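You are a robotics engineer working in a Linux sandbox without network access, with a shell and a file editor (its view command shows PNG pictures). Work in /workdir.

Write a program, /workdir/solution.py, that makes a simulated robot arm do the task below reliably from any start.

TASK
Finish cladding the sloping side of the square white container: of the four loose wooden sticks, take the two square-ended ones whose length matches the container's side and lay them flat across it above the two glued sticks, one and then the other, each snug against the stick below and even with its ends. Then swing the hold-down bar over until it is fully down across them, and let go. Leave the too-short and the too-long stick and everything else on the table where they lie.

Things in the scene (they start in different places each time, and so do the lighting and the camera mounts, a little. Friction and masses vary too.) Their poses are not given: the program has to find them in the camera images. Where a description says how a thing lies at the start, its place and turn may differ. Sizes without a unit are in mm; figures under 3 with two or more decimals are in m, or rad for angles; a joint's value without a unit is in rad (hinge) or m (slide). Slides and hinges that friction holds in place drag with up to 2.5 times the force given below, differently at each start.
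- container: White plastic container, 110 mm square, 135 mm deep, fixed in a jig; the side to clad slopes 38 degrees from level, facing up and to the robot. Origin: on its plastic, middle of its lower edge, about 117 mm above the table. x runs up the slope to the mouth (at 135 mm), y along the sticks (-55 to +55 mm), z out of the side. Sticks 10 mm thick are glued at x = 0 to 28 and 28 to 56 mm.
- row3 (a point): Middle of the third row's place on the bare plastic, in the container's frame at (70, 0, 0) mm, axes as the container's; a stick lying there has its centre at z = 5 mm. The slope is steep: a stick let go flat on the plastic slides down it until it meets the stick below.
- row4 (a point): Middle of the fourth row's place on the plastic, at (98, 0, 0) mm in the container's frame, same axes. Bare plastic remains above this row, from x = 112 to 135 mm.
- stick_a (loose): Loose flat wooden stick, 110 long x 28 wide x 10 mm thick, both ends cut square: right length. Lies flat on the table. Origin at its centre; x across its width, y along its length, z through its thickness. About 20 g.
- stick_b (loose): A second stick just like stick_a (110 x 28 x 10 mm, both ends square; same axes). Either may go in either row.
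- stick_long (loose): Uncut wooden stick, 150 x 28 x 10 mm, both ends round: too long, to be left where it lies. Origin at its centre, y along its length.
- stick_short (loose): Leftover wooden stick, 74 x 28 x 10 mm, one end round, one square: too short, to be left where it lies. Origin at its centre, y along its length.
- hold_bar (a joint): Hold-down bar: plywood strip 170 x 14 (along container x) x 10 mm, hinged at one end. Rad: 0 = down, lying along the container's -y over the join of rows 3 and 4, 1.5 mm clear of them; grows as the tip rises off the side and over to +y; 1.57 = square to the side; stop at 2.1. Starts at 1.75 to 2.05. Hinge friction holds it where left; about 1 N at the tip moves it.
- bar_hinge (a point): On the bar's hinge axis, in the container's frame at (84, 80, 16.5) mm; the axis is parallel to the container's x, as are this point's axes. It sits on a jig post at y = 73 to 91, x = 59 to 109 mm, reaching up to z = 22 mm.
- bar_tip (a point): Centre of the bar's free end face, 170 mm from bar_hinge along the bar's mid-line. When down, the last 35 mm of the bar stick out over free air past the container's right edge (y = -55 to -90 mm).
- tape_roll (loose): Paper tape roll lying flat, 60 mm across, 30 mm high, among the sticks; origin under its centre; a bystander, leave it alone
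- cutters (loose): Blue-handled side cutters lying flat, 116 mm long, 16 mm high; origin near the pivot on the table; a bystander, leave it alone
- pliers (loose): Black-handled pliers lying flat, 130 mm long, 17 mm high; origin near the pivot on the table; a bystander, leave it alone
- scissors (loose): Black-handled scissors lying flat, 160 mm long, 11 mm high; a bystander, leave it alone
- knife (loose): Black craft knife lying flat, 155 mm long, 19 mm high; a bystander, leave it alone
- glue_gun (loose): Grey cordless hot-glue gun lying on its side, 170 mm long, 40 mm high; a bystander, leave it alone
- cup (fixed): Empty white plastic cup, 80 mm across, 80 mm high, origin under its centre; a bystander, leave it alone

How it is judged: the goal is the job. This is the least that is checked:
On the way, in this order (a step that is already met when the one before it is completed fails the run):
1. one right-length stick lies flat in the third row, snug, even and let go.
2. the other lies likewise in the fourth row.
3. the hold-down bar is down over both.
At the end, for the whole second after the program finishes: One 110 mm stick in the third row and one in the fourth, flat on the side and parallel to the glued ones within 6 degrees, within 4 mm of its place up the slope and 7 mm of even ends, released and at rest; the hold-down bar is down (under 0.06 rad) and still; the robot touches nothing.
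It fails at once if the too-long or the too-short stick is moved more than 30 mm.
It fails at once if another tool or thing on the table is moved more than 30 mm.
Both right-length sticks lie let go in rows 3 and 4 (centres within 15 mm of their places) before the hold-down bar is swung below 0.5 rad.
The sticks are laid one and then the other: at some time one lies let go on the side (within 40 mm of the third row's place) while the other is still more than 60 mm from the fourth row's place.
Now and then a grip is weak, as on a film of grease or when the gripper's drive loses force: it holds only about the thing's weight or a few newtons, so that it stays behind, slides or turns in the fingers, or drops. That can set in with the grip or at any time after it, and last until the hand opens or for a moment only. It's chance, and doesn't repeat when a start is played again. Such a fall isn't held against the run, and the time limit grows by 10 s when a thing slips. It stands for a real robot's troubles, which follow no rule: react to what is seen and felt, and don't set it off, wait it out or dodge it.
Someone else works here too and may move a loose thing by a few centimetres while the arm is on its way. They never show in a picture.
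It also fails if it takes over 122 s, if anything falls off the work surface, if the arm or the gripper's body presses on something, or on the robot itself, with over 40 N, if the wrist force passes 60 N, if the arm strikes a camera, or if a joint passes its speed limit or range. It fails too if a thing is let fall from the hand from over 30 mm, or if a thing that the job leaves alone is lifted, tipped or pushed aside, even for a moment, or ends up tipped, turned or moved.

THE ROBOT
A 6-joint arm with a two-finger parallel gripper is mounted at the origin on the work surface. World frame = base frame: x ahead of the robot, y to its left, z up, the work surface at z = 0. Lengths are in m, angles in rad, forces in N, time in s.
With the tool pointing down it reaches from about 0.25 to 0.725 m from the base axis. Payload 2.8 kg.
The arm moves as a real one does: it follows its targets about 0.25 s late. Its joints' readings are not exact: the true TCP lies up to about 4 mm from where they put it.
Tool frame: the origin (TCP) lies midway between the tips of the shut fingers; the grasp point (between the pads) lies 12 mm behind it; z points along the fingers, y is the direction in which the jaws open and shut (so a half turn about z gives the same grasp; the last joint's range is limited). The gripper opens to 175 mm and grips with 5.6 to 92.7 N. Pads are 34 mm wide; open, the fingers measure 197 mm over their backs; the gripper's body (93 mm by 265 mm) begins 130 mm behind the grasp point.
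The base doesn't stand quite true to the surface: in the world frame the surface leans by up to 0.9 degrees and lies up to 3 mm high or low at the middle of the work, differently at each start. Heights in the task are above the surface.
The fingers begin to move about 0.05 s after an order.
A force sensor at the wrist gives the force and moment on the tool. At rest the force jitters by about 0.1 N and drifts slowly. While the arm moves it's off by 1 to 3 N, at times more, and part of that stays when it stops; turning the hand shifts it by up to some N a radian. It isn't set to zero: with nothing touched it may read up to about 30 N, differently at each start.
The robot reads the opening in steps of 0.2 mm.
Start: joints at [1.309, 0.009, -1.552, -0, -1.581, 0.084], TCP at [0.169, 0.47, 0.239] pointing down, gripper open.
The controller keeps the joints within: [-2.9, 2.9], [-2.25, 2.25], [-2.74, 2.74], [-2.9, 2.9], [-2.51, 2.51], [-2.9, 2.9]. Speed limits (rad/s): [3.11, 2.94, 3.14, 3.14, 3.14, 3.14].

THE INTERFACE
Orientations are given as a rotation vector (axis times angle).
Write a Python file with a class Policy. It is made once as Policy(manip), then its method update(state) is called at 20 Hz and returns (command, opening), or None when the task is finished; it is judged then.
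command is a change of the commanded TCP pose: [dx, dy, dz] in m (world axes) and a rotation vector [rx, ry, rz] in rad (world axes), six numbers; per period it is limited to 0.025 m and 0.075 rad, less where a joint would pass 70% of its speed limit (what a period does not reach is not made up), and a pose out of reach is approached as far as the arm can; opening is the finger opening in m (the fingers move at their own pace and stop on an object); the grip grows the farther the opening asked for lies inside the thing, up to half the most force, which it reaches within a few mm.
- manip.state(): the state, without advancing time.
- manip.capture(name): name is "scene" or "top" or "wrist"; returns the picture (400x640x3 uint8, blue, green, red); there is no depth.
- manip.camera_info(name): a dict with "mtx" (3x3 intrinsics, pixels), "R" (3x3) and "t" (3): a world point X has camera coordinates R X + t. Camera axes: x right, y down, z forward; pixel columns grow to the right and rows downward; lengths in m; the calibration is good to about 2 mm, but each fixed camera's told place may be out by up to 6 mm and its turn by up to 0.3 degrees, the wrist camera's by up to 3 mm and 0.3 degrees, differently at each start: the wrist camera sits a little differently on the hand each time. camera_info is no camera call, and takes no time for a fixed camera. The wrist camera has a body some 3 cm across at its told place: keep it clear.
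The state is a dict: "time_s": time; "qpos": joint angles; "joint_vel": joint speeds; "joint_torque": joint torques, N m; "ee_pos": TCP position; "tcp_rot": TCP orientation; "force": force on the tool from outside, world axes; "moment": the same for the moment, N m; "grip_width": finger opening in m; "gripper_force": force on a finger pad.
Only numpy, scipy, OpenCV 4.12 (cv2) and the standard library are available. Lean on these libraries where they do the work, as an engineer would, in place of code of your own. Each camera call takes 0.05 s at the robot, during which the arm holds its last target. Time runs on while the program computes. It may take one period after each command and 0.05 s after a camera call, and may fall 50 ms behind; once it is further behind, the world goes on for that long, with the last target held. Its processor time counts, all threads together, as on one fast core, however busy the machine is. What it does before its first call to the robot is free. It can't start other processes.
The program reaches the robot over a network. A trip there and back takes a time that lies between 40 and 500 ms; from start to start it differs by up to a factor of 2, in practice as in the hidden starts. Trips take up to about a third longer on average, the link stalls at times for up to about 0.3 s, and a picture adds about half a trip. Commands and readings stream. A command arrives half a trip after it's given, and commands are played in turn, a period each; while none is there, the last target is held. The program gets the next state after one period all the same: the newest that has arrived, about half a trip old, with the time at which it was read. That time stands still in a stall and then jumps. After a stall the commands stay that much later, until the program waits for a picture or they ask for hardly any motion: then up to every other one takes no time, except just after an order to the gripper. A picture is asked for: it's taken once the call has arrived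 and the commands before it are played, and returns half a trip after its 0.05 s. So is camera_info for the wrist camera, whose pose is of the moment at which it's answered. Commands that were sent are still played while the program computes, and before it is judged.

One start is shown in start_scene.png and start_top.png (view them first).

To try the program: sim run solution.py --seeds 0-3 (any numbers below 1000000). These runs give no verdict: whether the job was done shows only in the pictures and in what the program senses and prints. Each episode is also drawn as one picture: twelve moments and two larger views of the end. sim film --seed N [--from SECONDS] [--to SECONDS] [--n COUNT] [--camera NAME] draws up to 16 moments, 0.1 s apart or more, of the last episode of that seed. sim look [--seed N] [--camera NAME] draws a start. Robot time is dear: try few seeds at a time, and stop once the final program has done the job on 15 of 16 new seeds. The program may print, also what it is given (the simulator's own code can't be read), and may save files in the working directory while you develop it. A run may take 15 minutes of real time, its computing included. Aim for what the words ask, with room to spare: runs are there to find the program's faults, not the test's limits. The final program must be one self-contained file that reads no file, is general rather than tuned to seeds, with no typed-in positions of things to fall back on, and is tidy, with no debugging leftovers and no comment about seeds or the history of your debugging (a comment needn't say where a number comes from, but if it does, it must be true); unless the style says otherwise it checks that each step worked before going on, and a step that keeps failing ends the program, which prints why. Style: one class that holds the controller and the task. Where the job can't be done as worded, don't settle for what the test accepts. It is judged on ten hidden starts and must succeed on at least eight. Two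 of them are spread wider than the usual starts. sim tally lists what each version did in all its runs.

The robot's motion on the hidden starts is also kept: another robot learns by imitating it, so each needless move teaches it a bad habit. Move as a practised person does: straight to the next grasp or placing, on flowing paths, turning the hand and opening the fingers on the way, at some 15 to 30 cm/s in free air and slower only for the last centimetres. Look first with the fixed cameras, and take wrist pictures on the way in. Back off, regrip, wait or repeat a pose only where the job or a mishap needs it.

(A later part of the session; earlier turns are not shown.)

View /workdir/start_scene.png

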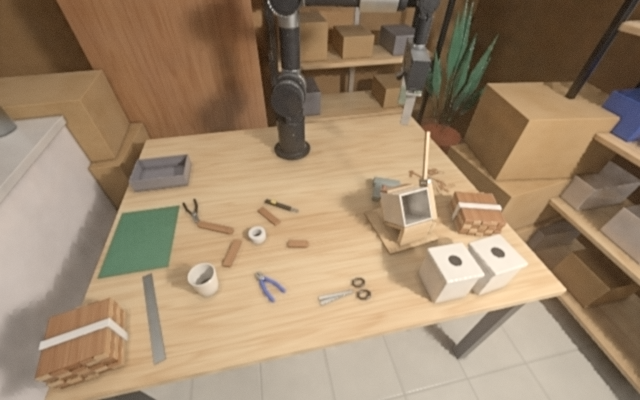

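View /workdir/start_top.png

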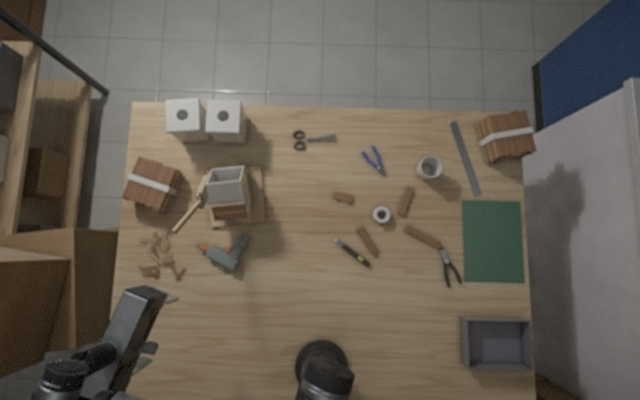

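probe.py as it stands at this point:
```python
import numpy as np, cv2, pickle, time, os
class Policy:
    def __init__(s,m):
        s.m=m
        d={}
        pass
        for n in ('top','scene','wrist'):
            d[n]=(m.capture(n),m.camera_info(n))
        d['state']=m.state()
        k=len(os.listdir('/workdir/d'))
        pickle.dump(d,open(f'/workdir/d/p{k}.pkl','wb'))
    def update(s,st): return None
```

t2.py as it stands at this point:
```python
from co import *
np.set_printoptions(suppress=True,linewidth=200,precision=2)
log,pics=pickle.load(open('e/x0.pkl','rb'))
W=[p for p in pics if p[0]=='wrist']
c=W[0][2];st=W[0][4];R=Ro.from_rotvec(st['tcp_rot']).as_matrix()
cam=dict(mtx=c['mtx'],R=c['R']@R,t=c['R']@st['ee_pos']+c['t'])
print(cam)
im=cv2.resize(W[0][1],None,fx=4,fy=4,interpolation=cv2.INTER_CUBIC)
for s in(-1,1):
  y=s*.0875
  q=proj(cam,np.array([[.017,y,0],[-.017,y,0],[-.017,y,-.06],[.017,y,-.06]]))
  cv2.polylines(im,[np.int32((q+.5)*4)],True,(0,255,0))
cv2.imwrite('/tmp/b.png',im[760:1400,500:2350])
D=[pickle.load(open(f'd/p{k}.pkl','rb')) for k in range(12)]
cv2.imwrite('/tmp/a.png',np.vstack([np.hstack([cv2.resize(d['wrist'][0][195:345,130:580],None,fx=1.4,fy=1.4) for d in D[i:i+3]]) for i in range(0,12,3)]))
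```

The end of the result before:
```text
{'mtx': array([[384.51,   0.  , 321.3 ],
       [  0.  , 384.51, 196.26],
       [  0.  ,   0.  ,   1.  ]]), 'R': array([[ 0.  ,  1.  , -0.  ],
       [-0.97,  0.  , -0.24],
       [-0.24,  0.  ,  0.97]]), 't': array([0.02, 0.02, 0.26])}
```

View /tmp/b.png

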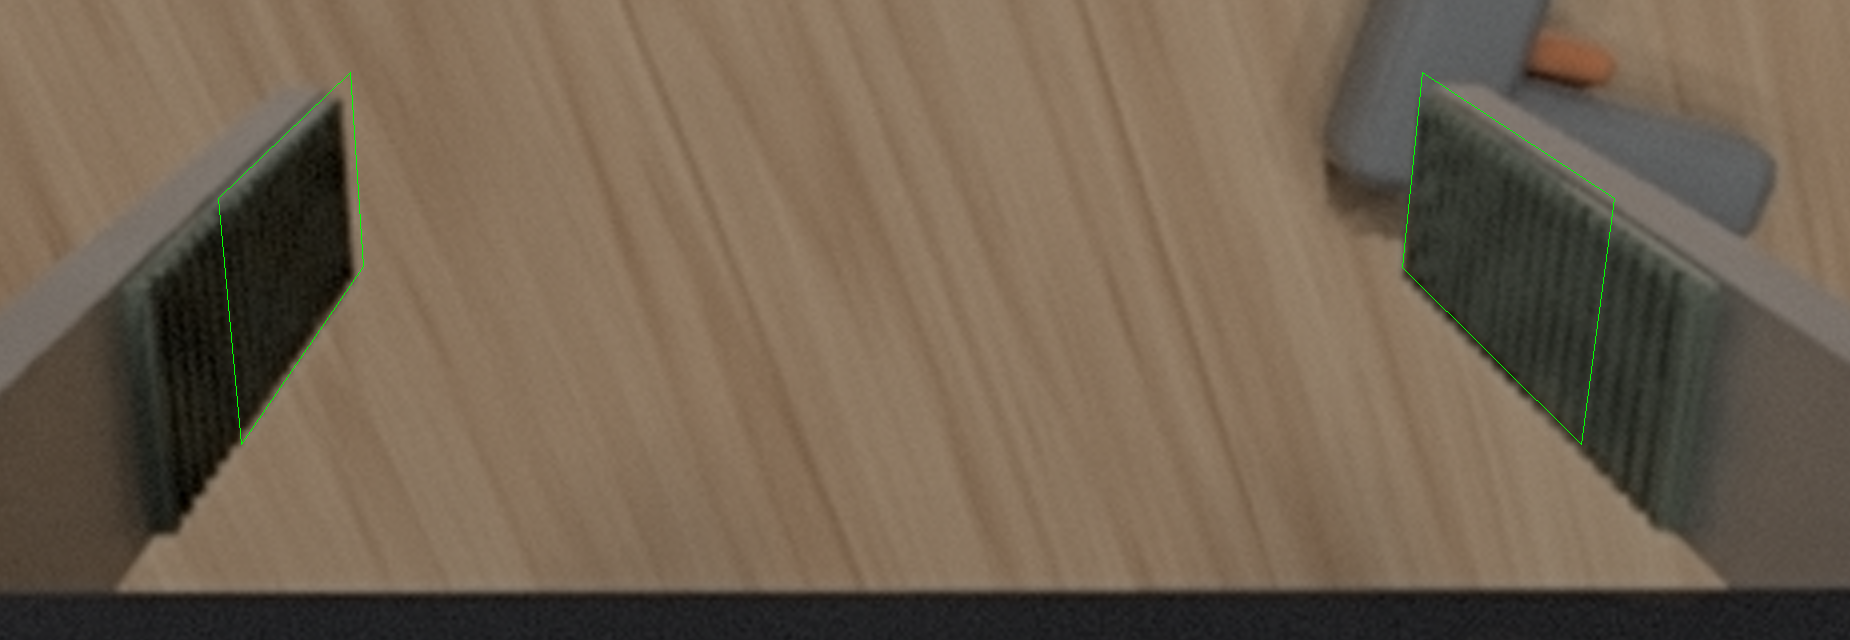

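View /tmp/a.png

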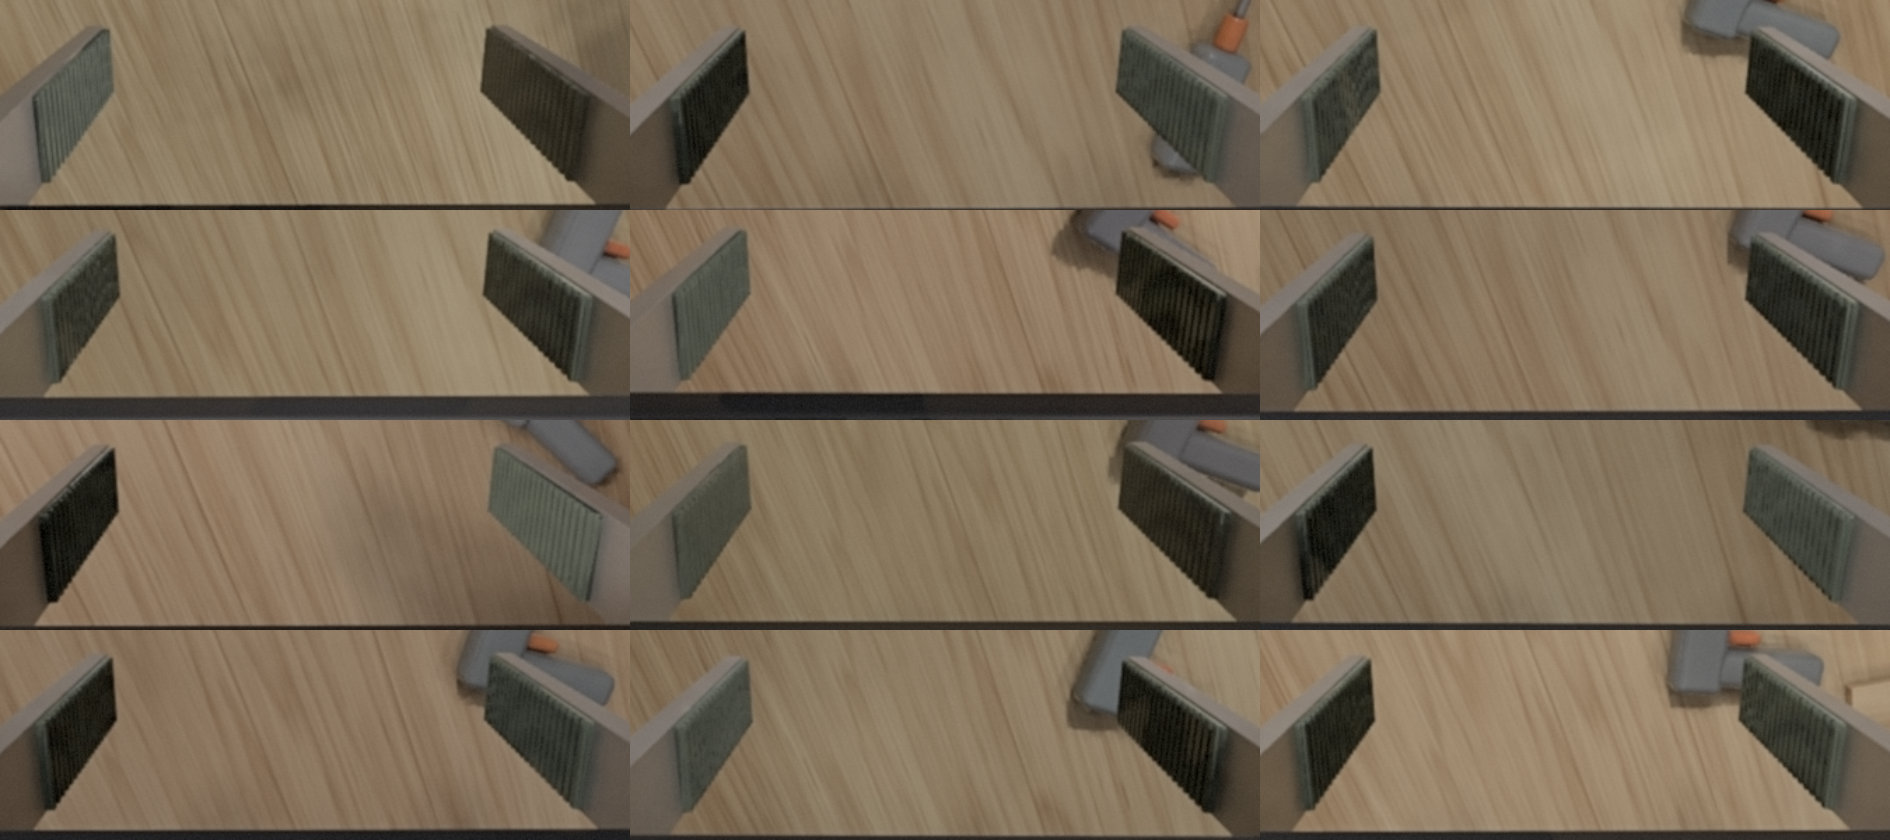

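```bash
cd /workdir; cat > solution.py <<'E'
"""Lay two sticks on the container's sloping side and swing the hold-down bar over them.

The top camera finds the container and the sticks. The wrist camera, calibrated on the finger
pads, measures each of them again from close by. Poses are 4x4 matrices. A stick's frame is laid
out like the tool's: x along its length, y across it, z into whatever it lies on.
"""
import itertools

import cv2
import numpy as np
from scipy.interpolate import BSpline
from scipy.ndimage import gaussian_filter1d, map_coordinates, minimum_filter1d
from scipy.optimize import least_squares
from scipy.spatial.transform import Rotation

inv, norm, rad = np.linalg.inv, np.linalg.norm, np.radians

# The things (m, rad); places on the container are in its frame.
STICK = np.array([0.055, 0.014, 0.005])         # half sizes
SLOPE, EDGE_HEIGHT, DEPTH = rad(38), 0.117, 0.135
ROWS = (0.070, 0.098)
HINGE = np.array([0.084, 0.080, 0.0165])
BAR_LENGTH, BAR_HALF, BAR_STOP = 0.170, 0.005, 2.1
DOWN = np.diag([1.0, -1.0, -1.0, 1.0])          # the tool square onto a surface
ACROSS = np.array([[0, 1, 0, 0], [1, 0, 0, 0], [0, 0, -1, 0], [0, 0, 0, 1.0]])  # ... along a row
UP = np.array([0.0, 0.0, 1.0])

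# The hand.
PAD, FINGER = 0.017, 0.011                      # half width of a pad, thickness of a finger
PAD_EDGE_X, PAD_EDGE_Z = -0.0170, -0.0020       # where a pad's outline shows, in the tool frame
LOOK_OPENING, GRIP_OPENING, RELEASE_OPENING, SHUT = 0.060, 0.018, 0.033, 0.002
TIP_GAP = 0.003                                 # fingertips above the table in a grasp
LAY_GAP = 0.002                                 # stick above the plastic when it is let go
FINGER_ROOM = 0.017                             # room for the lower finger between two sticks
PUSH_RADIUS = 0.150                             # where the fingers meet the bar

# Motion.
PERIOD, SPEED, TURN_RATE, ACCEL = 0.05, 0.28, 1.1, 0.7
BUMP = 15.0                                     # N, a force that stops any move
TRIES = 5


class Policy:
    def __init__(self, manip):
        self.manip = manip
        self.state = manip.state()
        self.pose = self.measured()             # the commanded pose
        self.opening = self.state["grip_width"]
        self.mount = None                       # wrist camera: (intrinsics, camera from tool)
        self.container = None
        self.held = None                        # the gripped stick, in the tool frame
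        self.script = self.task()

    def update(self, state):
        self.state = state
        try:
            pose = next(self.script)
        except StopIteration:
            return None
        except RuntimeError as why:
            print("Giving up:", why)
            return None
        turn = Rotation.from_matrix(pose[:3, :3] @ self.pose[:3, :3].T).as_rotvec()
        command = np.r_[pose[:3, 3] - self.pose[:3, 3], turn]
        self.pose = pose
        return command, self.opening

    # ------------------------------------------------------------------ the task

    def task(self):
        top = self.fixed_view("top")
        self.calibrate_wrist()
        self.container = self.find_container(top)
        sticks = self.table_sticks(top)
        if len(sticks) < 2:
            sticks = self.distinct(sticks + self.table_sticks(self.fixed_view("scene")))
        if len(sticks) < 2:
            raise RuntimeError("two sticks of the right length are not to be seen")
        sticks = sorted(sticks[:2], key=lambda s: self.apart(s, self.pose)
                        - self.apart(s, self.container))
        for row in ROWS:
            yield from self.fill_row(row, sticks)
        yield from self.close_bar()
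        print("Both sticks are laid and the bar is down.")

    def fill_row(self, row, sticks):
        """Bring the first of the loose sticks into a row; keep the list of them up to date."""
        for _ in range(TRIES):
            stick = sticks.pop(0)
            at_container = False
            if (yield from self.pick(stick)):
                at_container = yield from self.place(row)
            if at_container and (yield from self.settle_row(row)):
                return
            print("The stick is not where it should be; looking for it.")
            sticks.insert(0, (yield from self.search(sticks)))
        raise RuntimeError(f"no stick came to lie in its row in {TRIES} tries")

    def pick(self, stick):
        """Look at a stick from just above and grip it. True if it is held."""
        grasp, _ = self.plan_grasp(stick, np.empty((0, 3)))
        for back, height in ((0.025, 0.050), (0.075, 0.100)):
            hover = self.raised(grasp @ self.frame([-back, 0, 0]), height)
            yield from self.travel(hover, arrive=0.11 - height, opening=LOOK_OPENING)
            view = yield from self.wrist_view()
            seen = self.measure_table_stick(view, stick)
            if seen is not None:
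                break
        else:
            return False
        grasp, opening = self.plan_grasp(seen, self.clutter(view, seen))
        self.opening = opening
        above = [self.raised(grasp, h)[:3, 3] for h in (0.045, 0.025)]
        if not (yield from self.follow(self.path(above, grasp, (0, 0.6)), 0.15, gentle=True)):
            return False
        yield from self.hold(5)
        self.opening = GRIP_OPENING
        yield from self.hold(40, lambda: self.state["grip_width"] < 2 * STICK[1] + 0.001)
        self.held = inv(grasp) @ seen
        if self.held[0, 0] < 0:
            self.held = self.held @ self.frame(turn=[0, 0, np.pi])
        self.held[:3, :3] = self.frame(turn=[0, -np.arcsin(self.held[2, 0]), 0])[:3, :3]
        self.held[1, 3] = 0.0
        if self.gripping():
            return True
        self.opening, self.held = opening, None
        yield from self.hold(4)
        return False

    def place(self, row):
        """Carry the stick over and let it go just up the slope of its row, so that it slides home.

        True if it got as far as the container, whether in the hand or not.
        """
        hover = self.raised(self.release_pose(row), 0.030)
        arrived = yield from self.travel(hover, arrive=0.05)
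        if arrived:
            view = yield from self.wrist_view()
            if self.gripping():
                self.held = self.measure_held(view)
                self.container = self.measure_container(view, row)
                release = self.release_pose(row)
                above = [self.raised(release, 0.015)[:3, 3]]
                yield from self.follow(self.path(above, release, (0, 0.6)), 0.08, gentle=True)
                yield from self.hold(6)
                self.opening = RELEASE_OPENING
                yield from self.hold(40, lambda: self.state["grip_width"] > RELEASE_OPENING - 0.002)
        self.held = None
        return arrived or self.apart(self.measured(), hover) < 0.15

    def release_pose(self, row):
        """The hand's pose that holds the stick flat over the plastic, even with the rows below."""
        lean = np.arcsin(self.held[2, 0])
        tilt = lean - np.clip(lean, rad(-30), rad(8))       # the hand must not lean into the bar
        height = LAY_GAP + STICK[2] + STICK[0] * abs(np.sin(tilt))
        stick = self.frame([row + FINGER_ROOM, 0, height]) @ ACROSS @ self.frame(turn=[0, -tilt, 0])
        hand = stick @ inv(self.held)
        tips = self.apply(hand, self.corners(np.zeros(3), [PAD, 0.03, 0]))
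        hand[2, 3] += max(0.0, LAY_GAP - tips[:, 2].min())
        return self.container @ hand

    def settle_row(self, row):
        """Rise off the slope, check the row and put its stick right. False if it has none."""
        for _ in range(TRIES):
            look = self.on_slope([row + FINGER_ROOM, -0.010, 0.055])
            yield from self.travel(look, leave=0.03, opening=LOOK_OPENING)
            view = yield from self.wrist_view()
            self.container = self.measure_container(view, row)
            stick = self.measure_laid(view, row)
            if stick is None:
                return False
            gap, shift = stick[0, 3] - row, stick[1, 3]
            if abs(gap) < 0.0025 and abs(shift) < 0.0035 and abs(stick[0, 0]) < rad(3):
                return True
            print(f"The stick lies {1e3 * gap:.0f} mm up and {1e3 * shift:.0f} mm along; moving it.")
            yield from self.nudge(stick, row)
        raise RuntimeError("the stick will not lie snug and even in its row")

    def nudge(self, stick, row):
        """Move a stick that lies on the slope into its row with the shut fingers."""
        x, y = stick[:2, 3]
        self.opening = SHUT
        if x < row - 0.0025:            # it rides on the row below: push it up off the step
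            edge, level = STICK[1] + FINGER, 2 * STICK[2] + TIP_GAP
            start = np.array([x - edge - 0.012, np.clip(y, -0.04, 0.02), level])
            end = np.array([row - edge + 0.003, start[1], level])
        elif y < -0.0035:               # it juts out on the free side: push on its end
            start = np.array([x + 0.003, y - STICK[0] - PAD - 0.008, TIP_GAP])
            end = np.array([row + 0.003, -STICK[0] - PAD, TIP_GAP])
        else:                           # the hinge post is in the way of a push: draw it along
            start = np.array([x + 0.002, min(y, 0.02), 2 * STICK[2] + TIP_GAP])
            end = None
        above = self.apply(self.container, [start + 0.04 * UP, start + 0.02 * UP])
        yield from self.follow(self.path(above, self.on_slope(start)), 0.15, gentle=True)
        if end is None:
            if not (yield from self.touch(0.006, 2.0)):
                return
            end = (inv(self.container) @ self.pose)[:3, 3] + [row - x, -y, 0]
        yield from self.follow(self.path([], self.on_slope(end)), 0.04, limit=2 * BUMP)
        yield from self.hold(5)

    def search(self, others):
        """Find a stick that got away; the sticks in others are known to lie elsewhere."""
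        yield from self.travel(self.raised(self.pose, max(0.0, 0.07 - self.pose[2, 3])),
                               opening=LOOK_OPENING)
        lost_at = self.pose
        for name in ("wrist", "top", "scene", "aside", "top", "scene"):
            if name == "aside":
                heading = np.arctan2(lost_at[1, 3], lost_at[0, 3]) - 0.7
                aside = self.frame(turn=heading * UP) @ self.frame([0.35, 0, 0.22]) @ DOWN
                yield from self.travel(aside)
                yield from self.hold(6)
                continue
            view = (yield from self.wrist_view()) if name == "wrist" else self.fixed_view(name)
            found = self.table_sticks(view)
            for other in others:
                twin = min(found, key=lambda s: self.apart(s, other), default=None)
                found = [s for s in found if s is not twin or self.apart(s, other) > 0.05]
            if found:
                return found[0]
        raise RuntimeError("a stick got away and is nowhere to be seen")

    def close_bar(self):
        """Reach round behind the bar and push it over with the shut fingers, onto its stop."""
        def pushing(angle, gap=0.0):
            along = np.array([0, -np.cos(angle), np.sin(angle)])
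            face = np.array([0, np.sin(angle), np.cos(angle)])
            return HINGE + PUSH_RADIUS * along + (BAR_HALF + gap) * face + [0, PAD, 0]

        behind = pushing(BAR_STOP, 0.022)
        arc = [pushing(a, 0.002) for a in np.linspace(BAR_STOP - 0.1, 0.1, 14)]
        for _ in range(3):
            self.opening = SHUT
            here = (inv(self.container) @ self.pose)[:3, 3]
            beside = HINGE[0] + 0.045
            via = [[beside, here[1] + 0.03, here[2] + 0.04], [beside, 0.12, behind[2] - 0.01],
                   [beside, behind[1] + 0.01, behind[2] - 0.005], behind + [0, 0.012, 0], behind]
            path = self.path(self.apply(self.container, via + arc), self.on_slope(pushing(0, 0.002)))
            down = (yield from self.follow(path, 0.2, gentle=True)) \
                and (yield from self.touch(0.006, 4.0))
            yield from self.follow(self.path([], self.pose @ self.frame([0, 0, -0.05])))
            if down:
                yield from self.hold(4)
                return
            print("The bar's stop was not felt where it should be.")
        raise RuntimeError("the hold-down bar will not go down")

    # ------------------------------------------------------------------ planning

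    def plan_grasp(self, stick, clutter):
        """The plainest grip across a stick that clears the jig and the clutter: (pose, opening)."""
        solid = self.jig_points()
        solid = solid[norm(solid[:, :2] - stick[:2, 3], axis=1) < 0.25]
        here = self.split(self.pose)[0]
        options = []
        for flip in (0, np.pi):
            base = stick @ self.frame(turn=[0, 0, flip])
            yaw, wrist = self.split(base)[0], self.wrist_angle(base)
            if abs(wrist) > 2.6:
                continue
            turning = abs(yaw - here) + abs(yaw - self.split(self.container @ ACROSS)[0])
            for shift, lean, roll, opening in itertools.product(
                    (0, -0.012, 0.012, -0.024, 0.024, -0.036, 0.036), (0, 12, 24),
                    (0, -4, 4, -8, 8), (0.042, 0.036)):
                cost = (turning + 60 * abs(shift) + 0.15 * lean + 0.7 * abs(roll)
                        + 300 * (0.042 - opening))
                options.append((cost, base, shift, rad(lean), rad(roll), opening))
        best = None
        for cost, base, shift, lean, roll, opening in sorted(options, key=lambda o: o[0]):
            if best is not None and cost > best[0]:
                break
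            dip = PAD * np.sin(lean) + (opening / 2 + FINGER) * abs(np.sin(roll))
            gap = TIP_GAP - min(dip, 0.001)
            grasp = base @ self.frame([shift + 0.5 * PAD * (lean > 0), 0, STICK[2] - gap - dip],
                                      [roll, lean, 0])
            body = self.clearance(grasp, solid, opening)
            fingers = self.box_distance(self.apply(inv(base), clutter), [shift, 0, 0],
                                        [PAD, opening / 2 + FINGER, 1])
            cost += 1000 * max(0, 0.015 - body) + 2000 * max(0, 0.006 - fingers)
            if best is None or cost < best[0]:
                best = cost, grasp, opening, min(body, fingers)
        if best[3] < 0:
            raise RuntimeError("there is no room to grip the stick where it lies")
        return best[1:3]

    def travel(self, goal, leave=0.11, arrive=0.0, opening=None):
        """Go to a pose on the shortest of a set of arcs that keeps clear of the jig and the bar."""
        start, end = self.pose[:3, 3], goal[:3, 3]
        span = norm(end - start)
        if span < 0.12:
            out = start - min(leave, 0.4 * span) * self.pose[:3, 2] * (start[2] < end[2])
            path = self.path([out], goal, (0.3, 1))
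        else:
            out = start + max(0.02, leave - start[2]) * UP
            into = end + max(0.02, arrive) * UP
            solid, options = self.jig_points(), []
            for lift, inward in itertools.product((0, 0.04, 0.08, 0.13), (0, 0.06, 0.12)):
                a, b = (p + (0.03 + lift) * UP - [inward, 0, 0] for p in
                        (0.8 * out + 0.2 * into, 0.2 * out + 0.8 * into))
                options.append(self.path([out, a, b, into], goal, (min(0.3, 0.05 / span), 0.92)))
            options.sort(key=lambda p: norm(np.diff(p[:, :3, 3], axis=0), axis=1).sum())
            room = lambda pose: self.clearance(pose, solid, opening or self.opening)
            wanted = min(0.025, room(self.pose) - 0.002, room(goal) - 0.002)
            gaps = []
            for path in options:
                gaps.append(min(room(pose) for pose in path[::4]))
                if gaps[-1] >= wanted:
                    break
            path = options[int(np.argmax(gaps))]
        return (yield from self.follow(path, opening=opening))

    def path(self, via, goal, turn=(0.0, 1.0)):
        """Poses on a spline from here to a goal; the hand turns over the given part of the way."""
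        points = np.array([self.pose[:3, 3], *via, goal[:3, 3]])
        degree = min(3, len(points) - 1)
        knots = np.r_[[0] * degree, np.linspace(0, 1, len(points) - degree + 1), [1] * degree]
        u = np.linspace(0, 1, 60 + 8 * len(points))
        xyz = BSpline(knots, points, degree)(u)
        done = np.r_[0, np.cumsum(norm(np.diff(xyz, axis=0), axis=1) + 1e-6)]
        k = np.clip((done / done[-1] - turn[0]) / (turn[1] - turn[0]), 0, 1)[:, None]
        k = k * k * (3 - 2 * k)
        (yaw0, tilt0), (yaw1, tilt1) = self.split(self.pose), self.split(goal)
        poses = np.tile(np.eye(4), (len(u), 1, 1))
        poses[:, :3, :3] = (Rotation.from_rotvec(tilt0 + k * (tilt1 - tilt0))
                            * Rotation.from_rotvec((yaw0 + k * (yaw1 - yaw0)) * UP)).as_matrix()
        poses = poses @ DOWN
        poses[:, :3, 3] = xyz
        return poses

    def jig_points(self):
        """Points on the container, its hinge post and the raised bar."""
        x, y, z = np.meshgrid(np.linspace(0, DEPTH, 10), np.linspace(-0.055, 0.055, 9),
                              np.linspace(-0.11, 0, 7))
        shell = (abs(y) > 0.054) | (z > -0.001) | (x < 0.001)
        box = np.c_[x[shell], y[shell], z[shell]]
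        glued = box[(box[:, 2] > -0.001) & (box[:, 0] < 0.05)] + 2 * STICK[2] * UP
        post = self.corners([HINGE[0], 0.082, 0.011], [0.025, 0.009, 0.011])
        r, a = (g.ravel() for g in np.meshgrid(np.linspace(0.02, BAR_LENGTH, 9),
                                               np.linspace(1.72, BAR_STOP, 4)))
        bar = HINGE + np.c_[0 * r, -r * np.cos(a), r * np.sin(a)]
        return self.apply(self.container, np.vstack([box, glued, post, bar]))

    def hand_boxes(self, opening):
        """(centre, half size) of the fingers, the body, the camera and any stick that is held."""
        camera = inv(self.mount[1])[:3, 3]
        boxes = [([0, 0, -0.071], [PAD, opening / 2 + FINGER, 0.071]),
                 ([0, 0, -0.212], [0.0465, 0.1325, 0.070]), (camera, [0.02] * 3)]
        return boxes + ([] if self.held is None else [(self.held[:3, 3], STICK)])

    def clearance(self, pose, points, opening):
        local = self.apply(inv(pose), points)
        return min(self.box_distance(local, *box) for box in self.hand_boxes(opening))

    # ------------------------------------------------------------------ motion

    def follow(self, path, speed=SPEED, gentle=False, opening=None, limit=BUMP):
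        """Run along a path, setting the opening once clear. False on a bump or a lost stick."""
        xyz, turns = path[:, :3, 3], Rotation.from_matrix(path[:, :3, :3])
        steps = np.diff(xyz, axis=0)
        length = norm(steps, axis=1) + 1e-9
        done = np.cumsum(length) - length / 2
        left = length.sum() - done
        bend = norm(np.gradient(steps / length[:, None], axis=0), axis=1) / length
        pace = np.minimum(speed, np.sqrt(2 * ACCEL * np.minimum(done, left)))
        pace = np.minimum(pace, minimum_filter1d(np.sqrt(ACCEL / (bend + 1e-6)), 5).clip(0.05))
        if gentle:
            pace = np.minimum(pace, 0.015 + 4 * left)
        swing = (turns[1:] * turns[:-1].inv()).magnitude()
        times = np.r_[0, np.cumsum(np.maximum(length / pace, swing / TURN_RATE) + 1e-9)]
        nodes = np.arange(len(path))
        ticks = np.interp(np.arange(-PERIOD, times[-1] + 4 * PERIOD, PERIOD), times, nodes)
        ticks = np.convolve(ticks, [0.25, 0.5, 0.25], "valid")

        def at(tick):
            i = min(int(tick), len(path) - 2)
            turn = (turns[i].inv() * turns[i + 1]).as_rotvec()
            pose = path[i] @ self.frame(turn=(tick - i) * turn)
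            pose[:3, 3] = xyz[i] + (tick - i) * steps[i]
            return pose

        rest = self.state["force"]
        for n, tick in enumerate(ticks):
            if norm(self.state["force"] - rest) > limit:
                print("The hand met something; backing off.")
                away = norm(xyz[:int(tick) + 1] - self.state["ee_pos"], axis=1)
                back = np.searchsorted(done, done[min(away.argmin(), len(done) - 1)] - 0.004)
                for earlier in ticks[:n][::-1]:
                    if earlier >= back:
                        yield at(earlier)
                return False
            if self.held is not None and not self.gripping():
                print("The stick slipped out of the fingers.")
                for later in n + np.cumsum([0, 0.8, 0.6, 0.4, 0.2]):
                    yield at(np.interp(later, np.arange(len(ticks)), ticks))
                return False
            if opening is not None and (n >= len(ticks) - 3 or (
                    n > 5 and norm(at(ticks[n - 5])[:3, 3] - xyz[0]) > 0.025)):
                self.opening, opening = opening, None
            yield at(tick)
        return True

    def touch(self, reach, force):
        """Creep along the fingers until the force against them has grown. False if it never does."""
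        yield from self.hold(2)
        direction, rest, step = self.pose[:3, 2], self.state["force"], 0.00013
        for n in range(int(reach / step) + 14):
            if (rest - self.state["force"]) @ direction > force:
                return True
            yield self.pose @ self.frame([0, 0, step * (n * step < reach)])
        return False

    def hold(self, periods, until=lambda: False):
        for _ in range(periods):
            if until():
                return
            yield self.pose

    def measured(self):
        return self.frame(self.state["ee_pos"], self.state["tcp_rot"])

    def gripping(self):
        return abs(self.state["grip_width"] - 2 * STICK[1]) < 0.003

    # ------------------------------------------------------------------ pictures

    def make_view(self, image, intrinsics, extrinsics, hidden=None):
        """A picture with its projection. Redness, log(R/G), tells sticks from table and plastic."""
        colour = cv2.GaussianBlur(image.astype(np.float32), (0, 0), 0.7)
        return {"colour": colour, "red": np.log((colour[..., 2] + 3) / (colour[..., 1] + 3)),
                "projection": intrinsics @ extrinsics[:3], "eye": inv(extrinsics)[:3, 3],
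                "hidden": np.zeros(image.shape[:2], np.uint8) if hidden is None else hidden}

    def camera(self, name):
        info = self.manip.camera_info(name)
        return info["mtx"], np.r_[np.c_[info["R"], info["t"]], [[0, 0, 0, 1]]]

    def fixed_view(self, name):
        return self.make_view(self.manip.capture(name), *self.camera(name))

    def wrist_view(self):
        """Let the arm catch up, take a wrist picture and mark what the hand hides in it."""
        yield from self.hold(6)
        yield from self.hold(20, lambda: self.apart(self.measured(), self.pose) < 0.008)
        image = self.manip.capture("wrist")
        self.state = self.manip.state()
        hand = self.measured()
        miss = inv(self.pose) @ hand
        if norm(miss[:3, 3]) > 0.003 or Rotation.from_matrix(miss[:3, :3]).magnitude() > 0.015:
            self.pose = hand                    # the controller cut a command short
        view = self.make_view(image, self.mount[0], self.mount[1] @ inv(hand))
        view["hand"] = hand
        inner = self.state["grip_width"] / 2
        for side in (-1, 1):
            self.hide(view, hand, [0, side * (inner + FINGER / 2), -0.07], [PAD, FINGER / 2, 0.07])
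            self.hide(view, hand, [0, side * (inner + 0.034), -0.152], [0.028, 0.031, 0.010])
        self.hide(view, hand, [0.02, 0, -0.185], [0.0265, 0.1325, 0.002])
        return view

    def hide(self, view, pose, centre, half):
        outline = self.project(view, self.apply(pose, self.corners(centre, half)))
        hull = cv2.convexHull(np.round(outline).astype(np.int32))
        cv2.fillConvexPoly(view["hidden"], hull, 1)
        cv2.polylines(view["hidden"], [hull], True, 1, 3)

    def calibrate_wrist(self):
        """Correct the wrist camera's told place by where the open finger pads show."""
        image = self.manip.capture("wrist")
        intrinsics, extrinsics = self.camera("wrist")
        self.state = self.manip.state()
        told = extrinsics @ self.measured()
        view = self.make_view(image, intrinsics, told)
        view["red"] = -np.log(view["colour"][..., 2] + 30)
        edges = []
        for y in np.array([-0.5, 0.5]) * self.state["grip_width"]:
            corner = np.array([PAD_EDGE_X, y, PAD_EDGE_Z])
            edges += [(corner + [0.028, 0, 0], corner, [0, 0, 1]),
                      (corner, corner - [0, 0, 0.06], [-1, 0, 0])]
        shift, found = self.fit(view, np.eye(4), lambda eye: edges, [3e-3] * 3 + [0] * 3)
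        if np.sort(found)[1] < 0.4:
            raise RuntimeError("the finger pads do not show in the wrist picture")
        self.mount = intrinsics, told @ shift

    def rectify(self, view, plane, centre, half, angle, cell):
        """Redness on a square of a plane, seen from above with the rows turned by an angle."""
        size = 2 * int(half / cell) + 1
        grid = plane @ self.frame([*centre, 0], angle * UP) \
            @ self.frame([-(size // 2) * cell] * 2 + [0]) @ np.diag([cell, cell, 1, 1])
        warp = (view["projection"] @ grid)[:, [0, 1, 3]]
        red = np.where(view["hidden"], np.float32("nan"), view["red"])
        return cv2.warpPerspective(red, warp, (size, size), borderValue=float("nan"),
                                   flags=cv2.INTER_LINEAR | cv2.WARP_INVERSE_MAP), grid

    @staticmethod
    def patch(image, cell, size, *offsets):
        """The mean over a rectangle that lies at each of some offsets from every cell."""
        mean = cv2.blur(image, tuple(2 * int(s / cell / 2) + 1 for s in size))
        return [np.roll(mean, (-round(y / cell), -round(x / cell)), (0, 1)) for x, y in offsets]

    def find_container(self, view):
        """The container shows as a block of red sticks with white plastic up the slope of it."""
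        cell, best = 0.003, (0, None)
        upright = self.frame([0, 0, EDGE_HEIGHT], [0, -SLOPE, 0])
        wood, plastic = self.apply(upright, [[0.028, 0, 0.01], [0.098, 0, 0]])
        for yaw in rad(np.arange(-45, 46, 5)):
            (low, grid), (high, _) = (self.rectify(view, self.frame(p[2] * UP), (0.5, 0.05), 0.45,
                                                   yaw, cell) for p in (wood, plastic))
            table = np.nanmedian(low[::5, ::5])
            low, high = np.nan_to_num(low - table), np.nan_to_num(table - high)
            red = self.patch(low.clip(0, 0.15), cell, (0.042, 0.108), (0, 0))[0]
            white = self.patch(high.clip(0, 0.1), cell, (0.054, 0.108), (plastic[0] - wood[0], 0))[0]
            _, score, _, (u, v) = cv2.minMaxLoc(red * white)
            if score > best[0]:
                best = score, self.frame(self.apply(grid, [u, v, 0]), yaw * UP) @ self.frame(-wood)
        if best[0] < 0.003:
            raise RuntimeError("the container is not to be seen")
        return self.fit(view, best[1] @ upright, lambda eye: self.clad_edges(eye, ROWS[0]),
                        [0.01, 0.01, 0, 0, 0, 0.1], reaches=(3, 2), level=True)[0]

    def match_sticks(self, view, plane, centre, half, cell, angles, background=None):
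        """Poses, best first, of red bars on a plane that end where a stick of 110 mm does."""
        matches = []
        for angle in angles:
            red, grid = self.rectify(view, plane, centre, half, angle, cell)
            if background is None:
                background = np.nanmedian(red[::3, ::3])
            red = np.nan_to_num(red - np.float32(background)).clip(0, 0.15)
            body = self.patch(red, cell, (0.018, 0.018), *[(0.021 * i, 0) for i in range(-2, 3)])
            ends = self.patch(red, cell, (0.010, 0.018), (-0.066, 0), (0.066, 0))
            sides = self.patch(red, cell, (0.1, 0.008), (0, -0.021), (0, 0.021))
            score = 0.7 * np.minimum.reduce(body) + 0.06 * sum(body) - np.maximum(*ends) \
                - 0.3 * sum(sides)
            for _ in range(4):
                _, peak, _, cell_at = cv2.minMaxLoc(score)
                if peak < 0.035:
                    break
                pose = plane @ self.frame(turn=angle * UP) @ DOWN
                pose[:3, 3] = self.apply(grid, [*cell_at, -STICK[2]])
                matches.append((peak, pose))
                cv2.circle(score, cell_at, int(0.025 / cell), 0, -1)
        return self.distinct([pose for _, pose in sorted(matches, key=lambda m: -m[0])])

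    def table_sticks(self, view):
        """Right-length sticks within reach that are not on the container."""
        plane = self.frame(2 * STICK[2] * UP)
        clear = dict(view, hidden=view["hidden"].copy())
        self.hide(clear, self.container, [DEPTH / 2, 0, 0], [DEPTH / 2 + 0.006, 0.062, 0.012])
        found = self.match_sticks(clear, plane, (0.42, -0.05), 0.56, 0.0035, rad(np.arange(0, 180, 6)))
        return [s for s in found if 0.22 < norm(s[:2, 3]) < 0.8 and s[0, 3] > 0.15]

    def measure_table_stick(self, view, guess):
        plane = self.frame((guess[2, 3] + STICK[2]) * UP)
        found = self.match_sticks(view, plane, guess[:2, 3], 0.16, 0.002, rad(np.arange(0, 180, 5)))
        for stick in sorted(found, key=lambda s: self.apart(s, guess)):
            stick, seen = self.fit(view, stick, self.stick_edges, [5e-3, 5e-3, 4e-3, 0.005, 0.008, 0.1])
            if min(seen) > 0.3 and abs(stick[2, 3] - STICK[2]) < 0.02:
                return stick
        return None

    def measure_held(self, view):
        """Where the stick sits in the hand: it may have slid or turned between the pads."""
        hand = view["hand"]
        stick, seen = self.fit(view, hand @ self.held, self.stick_edges,
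                               [3e-3, 1e-3, 1e-3, 0, 0.01, 0.005], reaches=(4, 2, 2))
        if min(seen) < 0.3:
            print("The stick has shifted in the fingers.")
            line = np.array([[x, y, -STICK[2]] for x in np.r_[-0.061, np.linspace(-0.05, 0.05, 11), 0.061]
                             for y in (-0.007, 0.0, 0.007)])
            weights = np.repeat(np.r_[-0.5, np.ones(11) / 11, -0.5], 3)
            poses = [hand @ self.frame(turn=[0, turn, 0]) @ self.frame([slide, 0, 0]) @ self.held
                     for turn in rad(np.arange(-40, 41, 4)) for slide in np.arange(-0.04, 0.041, 0.003)]
            pixels = self.project(view, np.array([self.apply(pose, line) for pose in poses]))
            likely = poses[int(np.argmax(self.sample(view["red"], pixels) @ weights))]
            stick, seen = self.fit(view, likely, self.stick_edges, [0.01, 1e-3, 3e-3, 0, 0.2, 0.005])
        self.hide(view, stick, np.zeros(3), STICK)
        return inv(hand) @ stick

    def measure_container(self, view, row):
        free = row if self.held is not None else None
        pose, seen = self.fit(view, self.container, lambda eye: self.clad_edges(eye, free),
                              [6e-3, 6e-3, 4e-3, 0.008, 0.008, 0.05], reaches=(14, 6, 3, 2)
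                              if self.held is not None and row == ROWS[0] else (4, 2, 2))
        if min(seen[:3]) < 0.2:
            print("The glued sticks hardly show; keeping the container's last pose.")
            return self.container
        return pose

    def measure_laid(self, view, row):
        """The pose, in the container's frame, of a stick in or near a row."""
        plane = self.container @ self.frame(2 * STICK[2] * UP)
        bare = dict(view, hidden=view["hidden"].copy())
        below = row - STICK[1] - 0.006
        self.hide(bare, plane, [below / 2, 0, 0], [below / 2 + 0.002, 0.06, 0])
        glued = self.apply(plane, [[x, y, 0] for x in (0.01, 0.02, 0.04) for y in (0.02, 0.04)])
        wood = np.median(self.sample(view["red"], self.project(view, glued)))
        found = self.match_sticks(bare, plane, (row, -0.015), 0.14, 0.002,
                                  rad(np.arange(60, 121, 5)), background=wood - 0.13)
        for stick in found:
            outline = lambda eye: [e for e in self.stick_edges(eye)
                                   if (stick[:3, :3] @ e[2]) @ plane[:3, 0] > -0.5]
            fitted, seen = self.fit(view, stick, outline, [5e-3, 5e-3, 0, 0, 0, 0.1], reaches=(9, 4, 2))
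            if np.sort(seen)[1] > 0.3:
                return inv(self.container) @ fitted
        return None

    def clutter(self, view, stick):
        """Points round a stick where something other than the table shows."""
        red, grid = self.rectify(view, stick @ DOWN, (0, 0), 0.08, 0, 0.0015)
        odd = np.nan_to_num(abs(red - np.nanmedian(red))) > 0.09
        v, u = np.nonzero(cv2.morphologyEx(odd.astype(np.uint8), cv2.MORPH_OPEN, np.ones((3, 3))))
        points = self.apply(grid, np.c_[u, v, 0 * u])
        return points[abs(self.apply(inv(stick), points)[:, 1]) > STICK[1] + 0.005]

    # ------------------------------------------------------------------ edge fitting

    @staticmethod
    def box_edges(eye, centre, half, top):
        """Outline of a flat box as (start, end, outward): -x, +x, -y, +y. top is +1 or -1 in z."""
        edges = []
        for axis, side in itertools.product((0, 1), (-1, 1)):
            outward, along = side * np.eye(3)[axis], (np.eye(3) * half)[1 - axis]
            middle = centre + outward * half
            face_shows = (eye - middle) @ outward > 0
            middle = middle + (-top if face_shows else top) * half[2] * UP
            edges.append((middle - along, middle + along, outward))
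        return edges

    def stick_edges(self, eye):
        return self.box_edges(eye, np.zeros(3), STICK, -1)

    def clad_edges(self, eye, free_row):
        """Outline of the glued sticks, the container's mouth, and the foot of a row that is bare."""
        half = np.array([2 * STICK[1], STICK[0], STICK[2]])
        foot, _, *ends = self.box_edges(eye, half * [1, 0, 1], half, 1)
        edges = [foot, *ends, (np.array([DEPTH, 0.05, 0]), np.array([DEPTH, -0.05, 0]), [-1, 0, 0])]
        if free_row == ROWS[0]:
            edges.append(self.box_edges(eye, half * [1, 0, 1], half, 1)[1])
        return edges

    def fit(self, view, guess, outline, sigma, reaches=(8, 4, 2), level=False):
        """Fit a pose to edges across which the redness falls; also the share found of each edge.

        sigma is the doubt in the guess (shift, then turn) along its own axes, or along the
        world's if level is set; zero holds that part fixed.
        """
        sigma = np.array(sigma, float)
        free = sigma > 0
        axes = self.frame(guess[:3, 3]) if level else guess
        rest = inv(axes) @ guess

        def pose(q):
            full = np.zeros(6)
            full[free] = q * sigma[free]
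            return axes @ self.frame(full[:3], full[3:]) @ rest

        q = np.zeros(free.sum())
        for reach in reaches:
            edges = outline(self.apply(inv(pose(q)), view["eye"]))
            marks = [self.trace(view, pose(q), edge, reach) for edge in edges]
            points, normals, pixels, good = (np.concatenate(part) for part in zip(*marks))

            def errors(q):
                at = self.project(view, self.apply(pose(q), points))
                return ((at - pixels) * normals).sum(axis=1) * good

            q = least_squares(lambda q: np.r_[errors(q), 0.7 * q], q, loss="cauchy",
                              f_scale=max(0.7, reach / 4), max_nfev=12, xtol=1e-3).x
        hits = good & (abs(errors(q)) < 1.2)
        return pose(q), [h.mean() for h in np.split(hits, len(edges))]

    def trace(self, view, pose, edge, reach):
        """Find an edge at points along it, within reach pixels of where it is expected."""
        start, end, outward = edge
        points = start + np.linspace(0.1, 0.9, 16)[:, None] * (end - start)
        pixels = self.project(view, self.apply(pose, points))
        along = (pixels[-1] - pixels[0]) / norm(pixels[-1] - pixels[0])
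        normal = np.array([along[1], -along[0]])
        beyond = self.project(view, self.apply(pose, points[0] + 0.002 * np.asarray(outward)))
        normal *= np.sign((beyond - pixels[0]) @ normal)
        offsets = np.arange(-reach - 3, reach + 3.1, 0.25)
        lines = pixels[:, None] + offsets[:, None] * normal
        profile = lambda image: sum(self.sample(image, lines + k * along) for k in (-1, 0, 1)) / 3
        hidden = self.sample(view["hidden"], lines, order=0, outside=1)
        fall = -gaussian_filter1d(profile(view["red"]), 3, order=1) * 4
        fall[(minimum_filter1d(1 - hidden, 9) == 0) | (abs(offsets) > reach)] = 0
        rows, peak = np.arange(len(points)), fall.argmax(axis=1).clip(12, len(offsets) - 13)
        # Redness is not linear in a pixel's mix of two colours, so the colours place the edge.
        colour = np.stack([profile(view["colour"][..., c]) for c in range(3)], axis=-1)
        step = colour[rows, peak + 9] - colour[rows, peak - 9]
        rise = (np.gradient(colour, axis=1) * step[:, None]).sum(axis=-1).clip(0) ** 2
        rise *= abs(offsets - offsets[peak][:, None]) <= 1.75
        place = (rise @ offsets) / (rise.sum(axis=1) + 1e-9)
        return (points, np.tile(normal, (len(points), 1)), pixels + place[:, None] * normal,
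                fall[rows, peak] > 0.012)

    # ------------------------------------------------------------------ geometry

    @staticmethod
    def frame(shift=(0, 0, 0), turn=(0, 0, 0)):
        pose = np.eye(4)
        pose[:3, :3], pose[:3, 3] = cv2.Rodrigues(np.array(turn, float))[0], shift
        return pose

    @staticmethod
    def apply(pose, points):
        return np.asarray(points) @ pose[:3, :3].T + pose[:3, 3]

    @staticmethod
    def apart(a, b):
        return norm(a[:3, 3] - b[:3, 3])

    @staticmethod
    def corners(centre, half):
        return centre + np.array(list(itertools.product((-1, 1), repeat=3))) * half

    @staticmethod
    def box_distance(points, centre, half):
        """Distance from a box to the nearest of some points; negative if one lies inside."""
        over = abs(points - centre) - half
        return (norm(over.clip(0), axis=1) + over.max(axis=1).clip(None, 0)).min(initial=1.0)

    @staticmethod
    def project(view, points):
        rays = points @ view["projection"][:, :3].T + view["projection"][:, 3]
        return rays[..., :2] / rays[..., 2:]

    @staticmethod
    def sample(image, pixels, order=1, outside=0):
        return map_coordinates(image, [pixels[..., 1], pixels[..., 0]], order=order, cval=outside)

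    @staticmethod
    def split(pose):
        """A hand pose as (yaw, tilt vector), with the yaw on the branch the last joint can reach."""
        axis = np.cross(-UP, pose[:3, 2])
        tilt = axis * np.arctan2(norm(axis), -pose[2, 2]) / (norm(axis) + 1e-12)
        x = Rotation.from_rotvec(-tilt).apply(pose[:3, 0])
        heading = np.arctan2(pose[1, 3], pose[0, 3])
        return heading + (np.arctan2(x[1], x[0]) - heading + np.pi) % (2 * np.pi) - np.pi, tilt

    def wrist_angle(self, pose):
        return np.arctan2(pose[1, 3], pose[0, 3]) - self.split(pose)[0]

    def raised(self, pose, height):
        return self.frame(height * UP) @ pose

    def on_slope(self, point):
        return self.container @ self.frame(point) @ ACROSS

    def distinct(self, poses):
        kept = []
        for pose in poses:
            if all(self.apart(pose, other) > 0.026 for other in kept):
                kept.append(pose)
        return kept
E
cat > off.py <<'E'
import pickle,time,numpy as np,cv2
from solution import *
import solution
np.set_printoptions(suppress=True,linewidth=200,precision=1)
class M:
    def __init__(s,d): s.d=d
    def state(s): return s.d['state']
    def capture(s,n): return s.d[n][0]
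    def camera_info(s,n): return s.d[n][1]
def show(T): return f"{T[:3,3]*1e3} {Rotation.from_matrix(T[:3,:3]).as_euler('ZYX',True)}"
def run(g):
    try:
        while True: next(g)
    except StopIteration as e: return e.value
if __name__=='__main__':
  O=[]
  for k in range(12):
    d=pickle.load(open(f'd/p{k}.pkl','rb')); P=Policy(M(d))
    t0=time.process_time(); P.calibrate_wrist(); t1=time.process_time()
    told=P.camera('wrist')[1]@P.measured(); o=(inv(told)@P.mount[1])[:3,3]*1e3; O.append(o)
    v=P.fixed_view('top'); P.container=P.find_container(v); t2=time.process_time(); S=P.table_sticks(v); t3=time.process_time()
    print(k,o,show(P.container),[(s[:2,3]*1e3,round(np.degrees(np.arctan2(s[1,0],s[0,0])))) for s in S],len(P.table_sticks(P.fixed_view('scene'))),np.array([t1-t0,t2-t1,t3-t2])*1e3)
    for s in S:
        g,op=P.plan_grasp(s,np.empty((0,3))); print('     ',show(inv(s)@g),op,round(P.clearance(g,P.jig_points(),op)*1e3))
  print(np.mean(O,0),np.std(O,0))
  log,pics=pickle.load(open('e/x0.pkl','rb')); W=[p for p in pics if p[0]=='wrist']
  d={'top':pics[0][1:3],'wrist':W[0][1:3],'state':W[0][4]}; P=Policy(M(d)); P.calibrate_wrist(); v=P.fixed_view('top'); P.container=P.find_container(v); S=P.table_sticks(v)
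  s=min(S,key=lambda s:abs(s[1,3]+.08)); print(show(s),show(P.container))
  def wv(i):
      d['wrist']=W[i][1:3]; d['state']=W[i][3]; return run(P.wrist_view())
  for i in(2,3,4):
      v=wv(i); f=P.measure_table_stick(v,s); print(i,f is not None and show(f), f is not None and len(P.clutter(v,f)))
  P.held=P.frame([0,0,-.005])
  for i in (5,6,7):
      v=wv(i); P.held=P.measure_held(v); C=P.measure_container(v,.07); print(i,'held',show(P.held),'C',show(C),'touch in C',(inv(C)@np.r_[.6161,.1801,.1739,1])[:3]*1e3)
      if i==6: C6=C; cv2.imwrite('/tmp/a.png',W[i][1]//(1+v['hidden'][...,None]))
  P.held=None;P.container=C6
  for i in (9,10):
      v=wv(i); C=P.measure_container(v,.07); L=P.measure_laid(v,.07); print(i,show(C),(inv(C)@np.r_[.6161,.1801,.1739,1])[:3]*1e3,L is not None and show(L))
E
OMP_NUM_THREADS=1 python3 off.py
```

```text
0 [-1.2 -2.5 -0.4] [547.3 294.7 117. ] [  6.7 -38.   -0. ] [(array([495.1, -33.9]), 162), (array([ 518.6, -366.2]), 114), (array([320.9, 553.5]), 66), (array([612.6, -82.1]), 66)] 6 [16.  49.1 59. ]
      [0. 0. 2.] [180.   0.   0.] 0.042 145
      [0. 0. 2.] [180.   0.   0.] 0.042 514
      [0. 0. 2.] [-0.  0.  0.] 0.042 67
      [0. 0. 2.] [-0.  0.  0.] 0.042 227
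1 [-1.8  0.1 -0.8] [479.9 100.8 117. ] [ -0.1 -38.    0. ] [(array([ 643. , -145.9]), 42), (array([539. , -81.5]), 0)] 4 [13.6 46.9 58.7]
      [0. 0. 2.] [0. 0. 0.] 0.042 62
      [ 0.   0.  -1.5] [0. 0. 8.] 0.042 16
2 [-2.3  0.2  0.3] [481.7 244.6 117. ] [-12.1 -38.   -0. ] [(array([ 649.1, -313.8]), 30), (array([ 543.8, -331.2]), 66), (array([655.6, -85.3]), 84), (array([ 663.5, -110.8]), 84)] 8 [13.3 47.9 59.4]
      [-0.  0.  2.] [-0.  0.  0.] 0.042 332
      [0. 0. 2.] [-0.  0.  0.] 0.042 389
      [-0.  0.  2.] [0. 0. 0.] 0.042 154
      [-0.  0.  2.] [0. 0. 0.] 0.042 179
3 [ 0.6 -0.3  2.3] [567.9 118.7 117. ] [-13.7 -38.    0. ] [(array([ 564.5, -419.2]), 120), (array([ 575.6, -133.5]), 138), (array([403.8, 593.9]), 150), (array([324.4, 544.2]), 66)] 2 [12.9 46.1 59.2]
      [ 0. -0.  2.] [180.   0.   0.] 0.042 345
      [0. 0. 2.] [180.   0.   0.] 0.042 50
      [-0.  0.  2.] [0. 0. 0.] 0.042 258
      [ 0. -0.  2.] [-0.  0.  0.] 0.042 218
4 [2.  0.4 1.2] [446.6 180.  117. ] [ -7.7 -38.    0. ] [(array([ 529.5, -355.2]), 96), (array([ 430.7, -129.9]), 132), (array([560.2, -17.8]), 54), (array([319.4, 537.7]), 42), (array([ 418.9, -106.4]), 96)] 5 [12.6 47.8 58.2]
      [0. 0. 2.] [-0.  0.  0.] 0.042 367
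      [0. 0. 2.] [0. 0. 0.] 0.042 123
      [0. 0. 2.] [0. 0. 0.] 0.042 22
      [0. 0. 2.] [0. 0. 0.] 0.042 86
      [0. 0. 2.] [-0.  0.  0.] 0.042 156
5 [ 0.  -0.5 -1.3] [529.4  96.5 117. ] [  1.8 -38.    0. ] [(array([428.4, -94.7]), 168), (array([ 374.5, -263.5]), 0), (array([ 637.3, -357.4]), 78)] 8 [14.  45.5 69. ]
      [-0.  0.  2.] [180.   0.   0.] 0.042 35
      [0. 0. 2.] [0. 0. 0.] 0.042 202
      [0. 0. 2.] [0. 0. 0.] 0.042 295
6 [-0.4  0.3 -2.2] [472.2 238.4 117. ] [ -3.9 -38.    0. ] [(array([ 596.7, -140.5]), 162), (array([ 513.7, -423.7]), 102)] 5 [12.3 44.7 67.3]
      [ 0. -0.  2.] [180.   0.   0.] 0.042 175
      [ 0. -0.  2.] [0. 0. 0.] 0.042 504
7 [ 0.1  1.  -0.6] [521.3 223.8 117. ] [  6.1 -38.   -0. ] [(array([523.1, -39.7]), 174), (array([ 611.5, -277.7]), 12), (array([ 467.9, -317.7]), 132), (array([388.2, 619.1]), 36), (array([413.3, 596.4]), 150)] 5 [12.5 49.  60.3]
      [ 0. -0.  2.] [180.   0.   0.] 0.042 77
      [0. 0. 2.] [0. 0. 0.] 0.042 317
      [ 0. -0.  2.] [180.   0.   0.] 0.042 364
      [0. 0. 2.] [-0.  0.  0.] 0.042 108
      [-0. -0.  2.] [0. 0. 0.] 0.042 111
8 [-1.1 -1.4 -0.8] [1091.4  -74.9  117. ] [  6.1 -38.   -0. ] [(array([461.9, -92.4]), 138), (array([539.9, 254.1]), 84), (array([ 611.4, -364.2]), 6), (array([ 620.8, -146. ]), 48)] 4 [13.1 48.6 60.4]
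      [-0.  0.  2.] [180.   0.   0.] 0.042 452
      [0. 0. 2.] [0. 0. 0.] 0.042 388
      [0. 0. 2.] [-0.  0.  0.] 0.042 435
      [0. 0. 2.] [-0.  0.  0.] 0.042 348
9 [-0.3 -1.  -0.8] [547.  189.3 117. ] [ -6.6 -38.   -0. ] [(array([ 426.3, -355.2]), 132), (array([420.2, -80.1]), 126)] 2 [13.  46.6 60.4]
      [ 0. -0.  2.] [180.   0.   0.] 0.042 370
      [0. 0. 2.] [0. 0. 0.] 0.042 108
10 [-2.5  1.   0.9] [459. 153. 117.] [-13.7 -38.   -0. ] [(array([ 579. , -327.7]), 150), (array([ 630.5, -213. ]), 114), (array([397.5, -70. ]), 96), (array([314.2, 533. ]), 42), (array([380.2, -40.1]), 96), (array([315. , 581.4]), 138)] 7 [13.  48.3 60.3]
      [ 0. -0.  2.] [180.   0.   0.] 0.042 250
      [0. 0. 2.] [0. 0. 0.] 0.042 193
      [-0.  0.  2.] [-0.  0.  0.] 0.042 88
      [0. 0. 2.] [0. 0. 0.] 0.042 125
      [-0.  0.  2.] [-0.  0.  0.] 0.042 63
      [-0.  0.  2.] [-0.  0.  0.] 0.042 239
11 [-1.7 -2.5  1.4] [403.8 199.1 117. ] [-11.1 -38.   -0. ] [(array([ 404.9, -282.8]), 114), (array([552.8, -74.8]), 6)] 4 [13.5 46.6 70.3]
      [0. 0. 2.] [0. 0. 0.] 0.042 304
      [0. 0. 2.] [-0.  0.  0.] 0.042 58
[-0.7 -0.4 -0.1] [1.2 1.2 1.3]
[420.2 -80.1   5. ] [126.   0. 180.] [547.  189.3 117. ] [ -6.6 -38.   -0. ]
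2 [421.1 -80.3   2.2] [128.9  -0.4 180. ] 308
3 [420.3 -79.5   6.1] [129.1  -3.8 180. ] 320
4 [422.2 -79.    1.8] [130.5  -0.1 179.9] 308
5 held [ 0.8 -0.1 -1.6] [-0.1 -0.   0. ] C [550.  186.8 119. ] [ -7.3 -38.2   0.4] touch in C [86.1  1.8  2.1]
6 held [-0.1 -0.  -0.4] [-0.2  0.2 -0. ] C [553.3 184.5 112.9] [ -6.  -45.7  -3.7] touch in C [87.6  2.3 -2.2]
The glued sticks hardly show; keeping the container's last pose.
7 held [ 1.9 -0.2 -3.1] [-0.3  0.3 -0. ] C [547.  189.3 117. ] [ -6.6 -38.   -0. ] touch in C [89.9 -1.2  1.9]
9 [552.4 184.2 114.1] [ -5.9 -45.6  -3.8] [87.3  2.8 -3.5] [71.3 13.9  5. ] [ 89.   0. 180.]
10 [550.5 185.5 117.4] [ -7.2 -40.1  -1.3] [86.6  2.9  0.9] [71.2  2.8  5. ] [  88.8    0.  -180. ]
```

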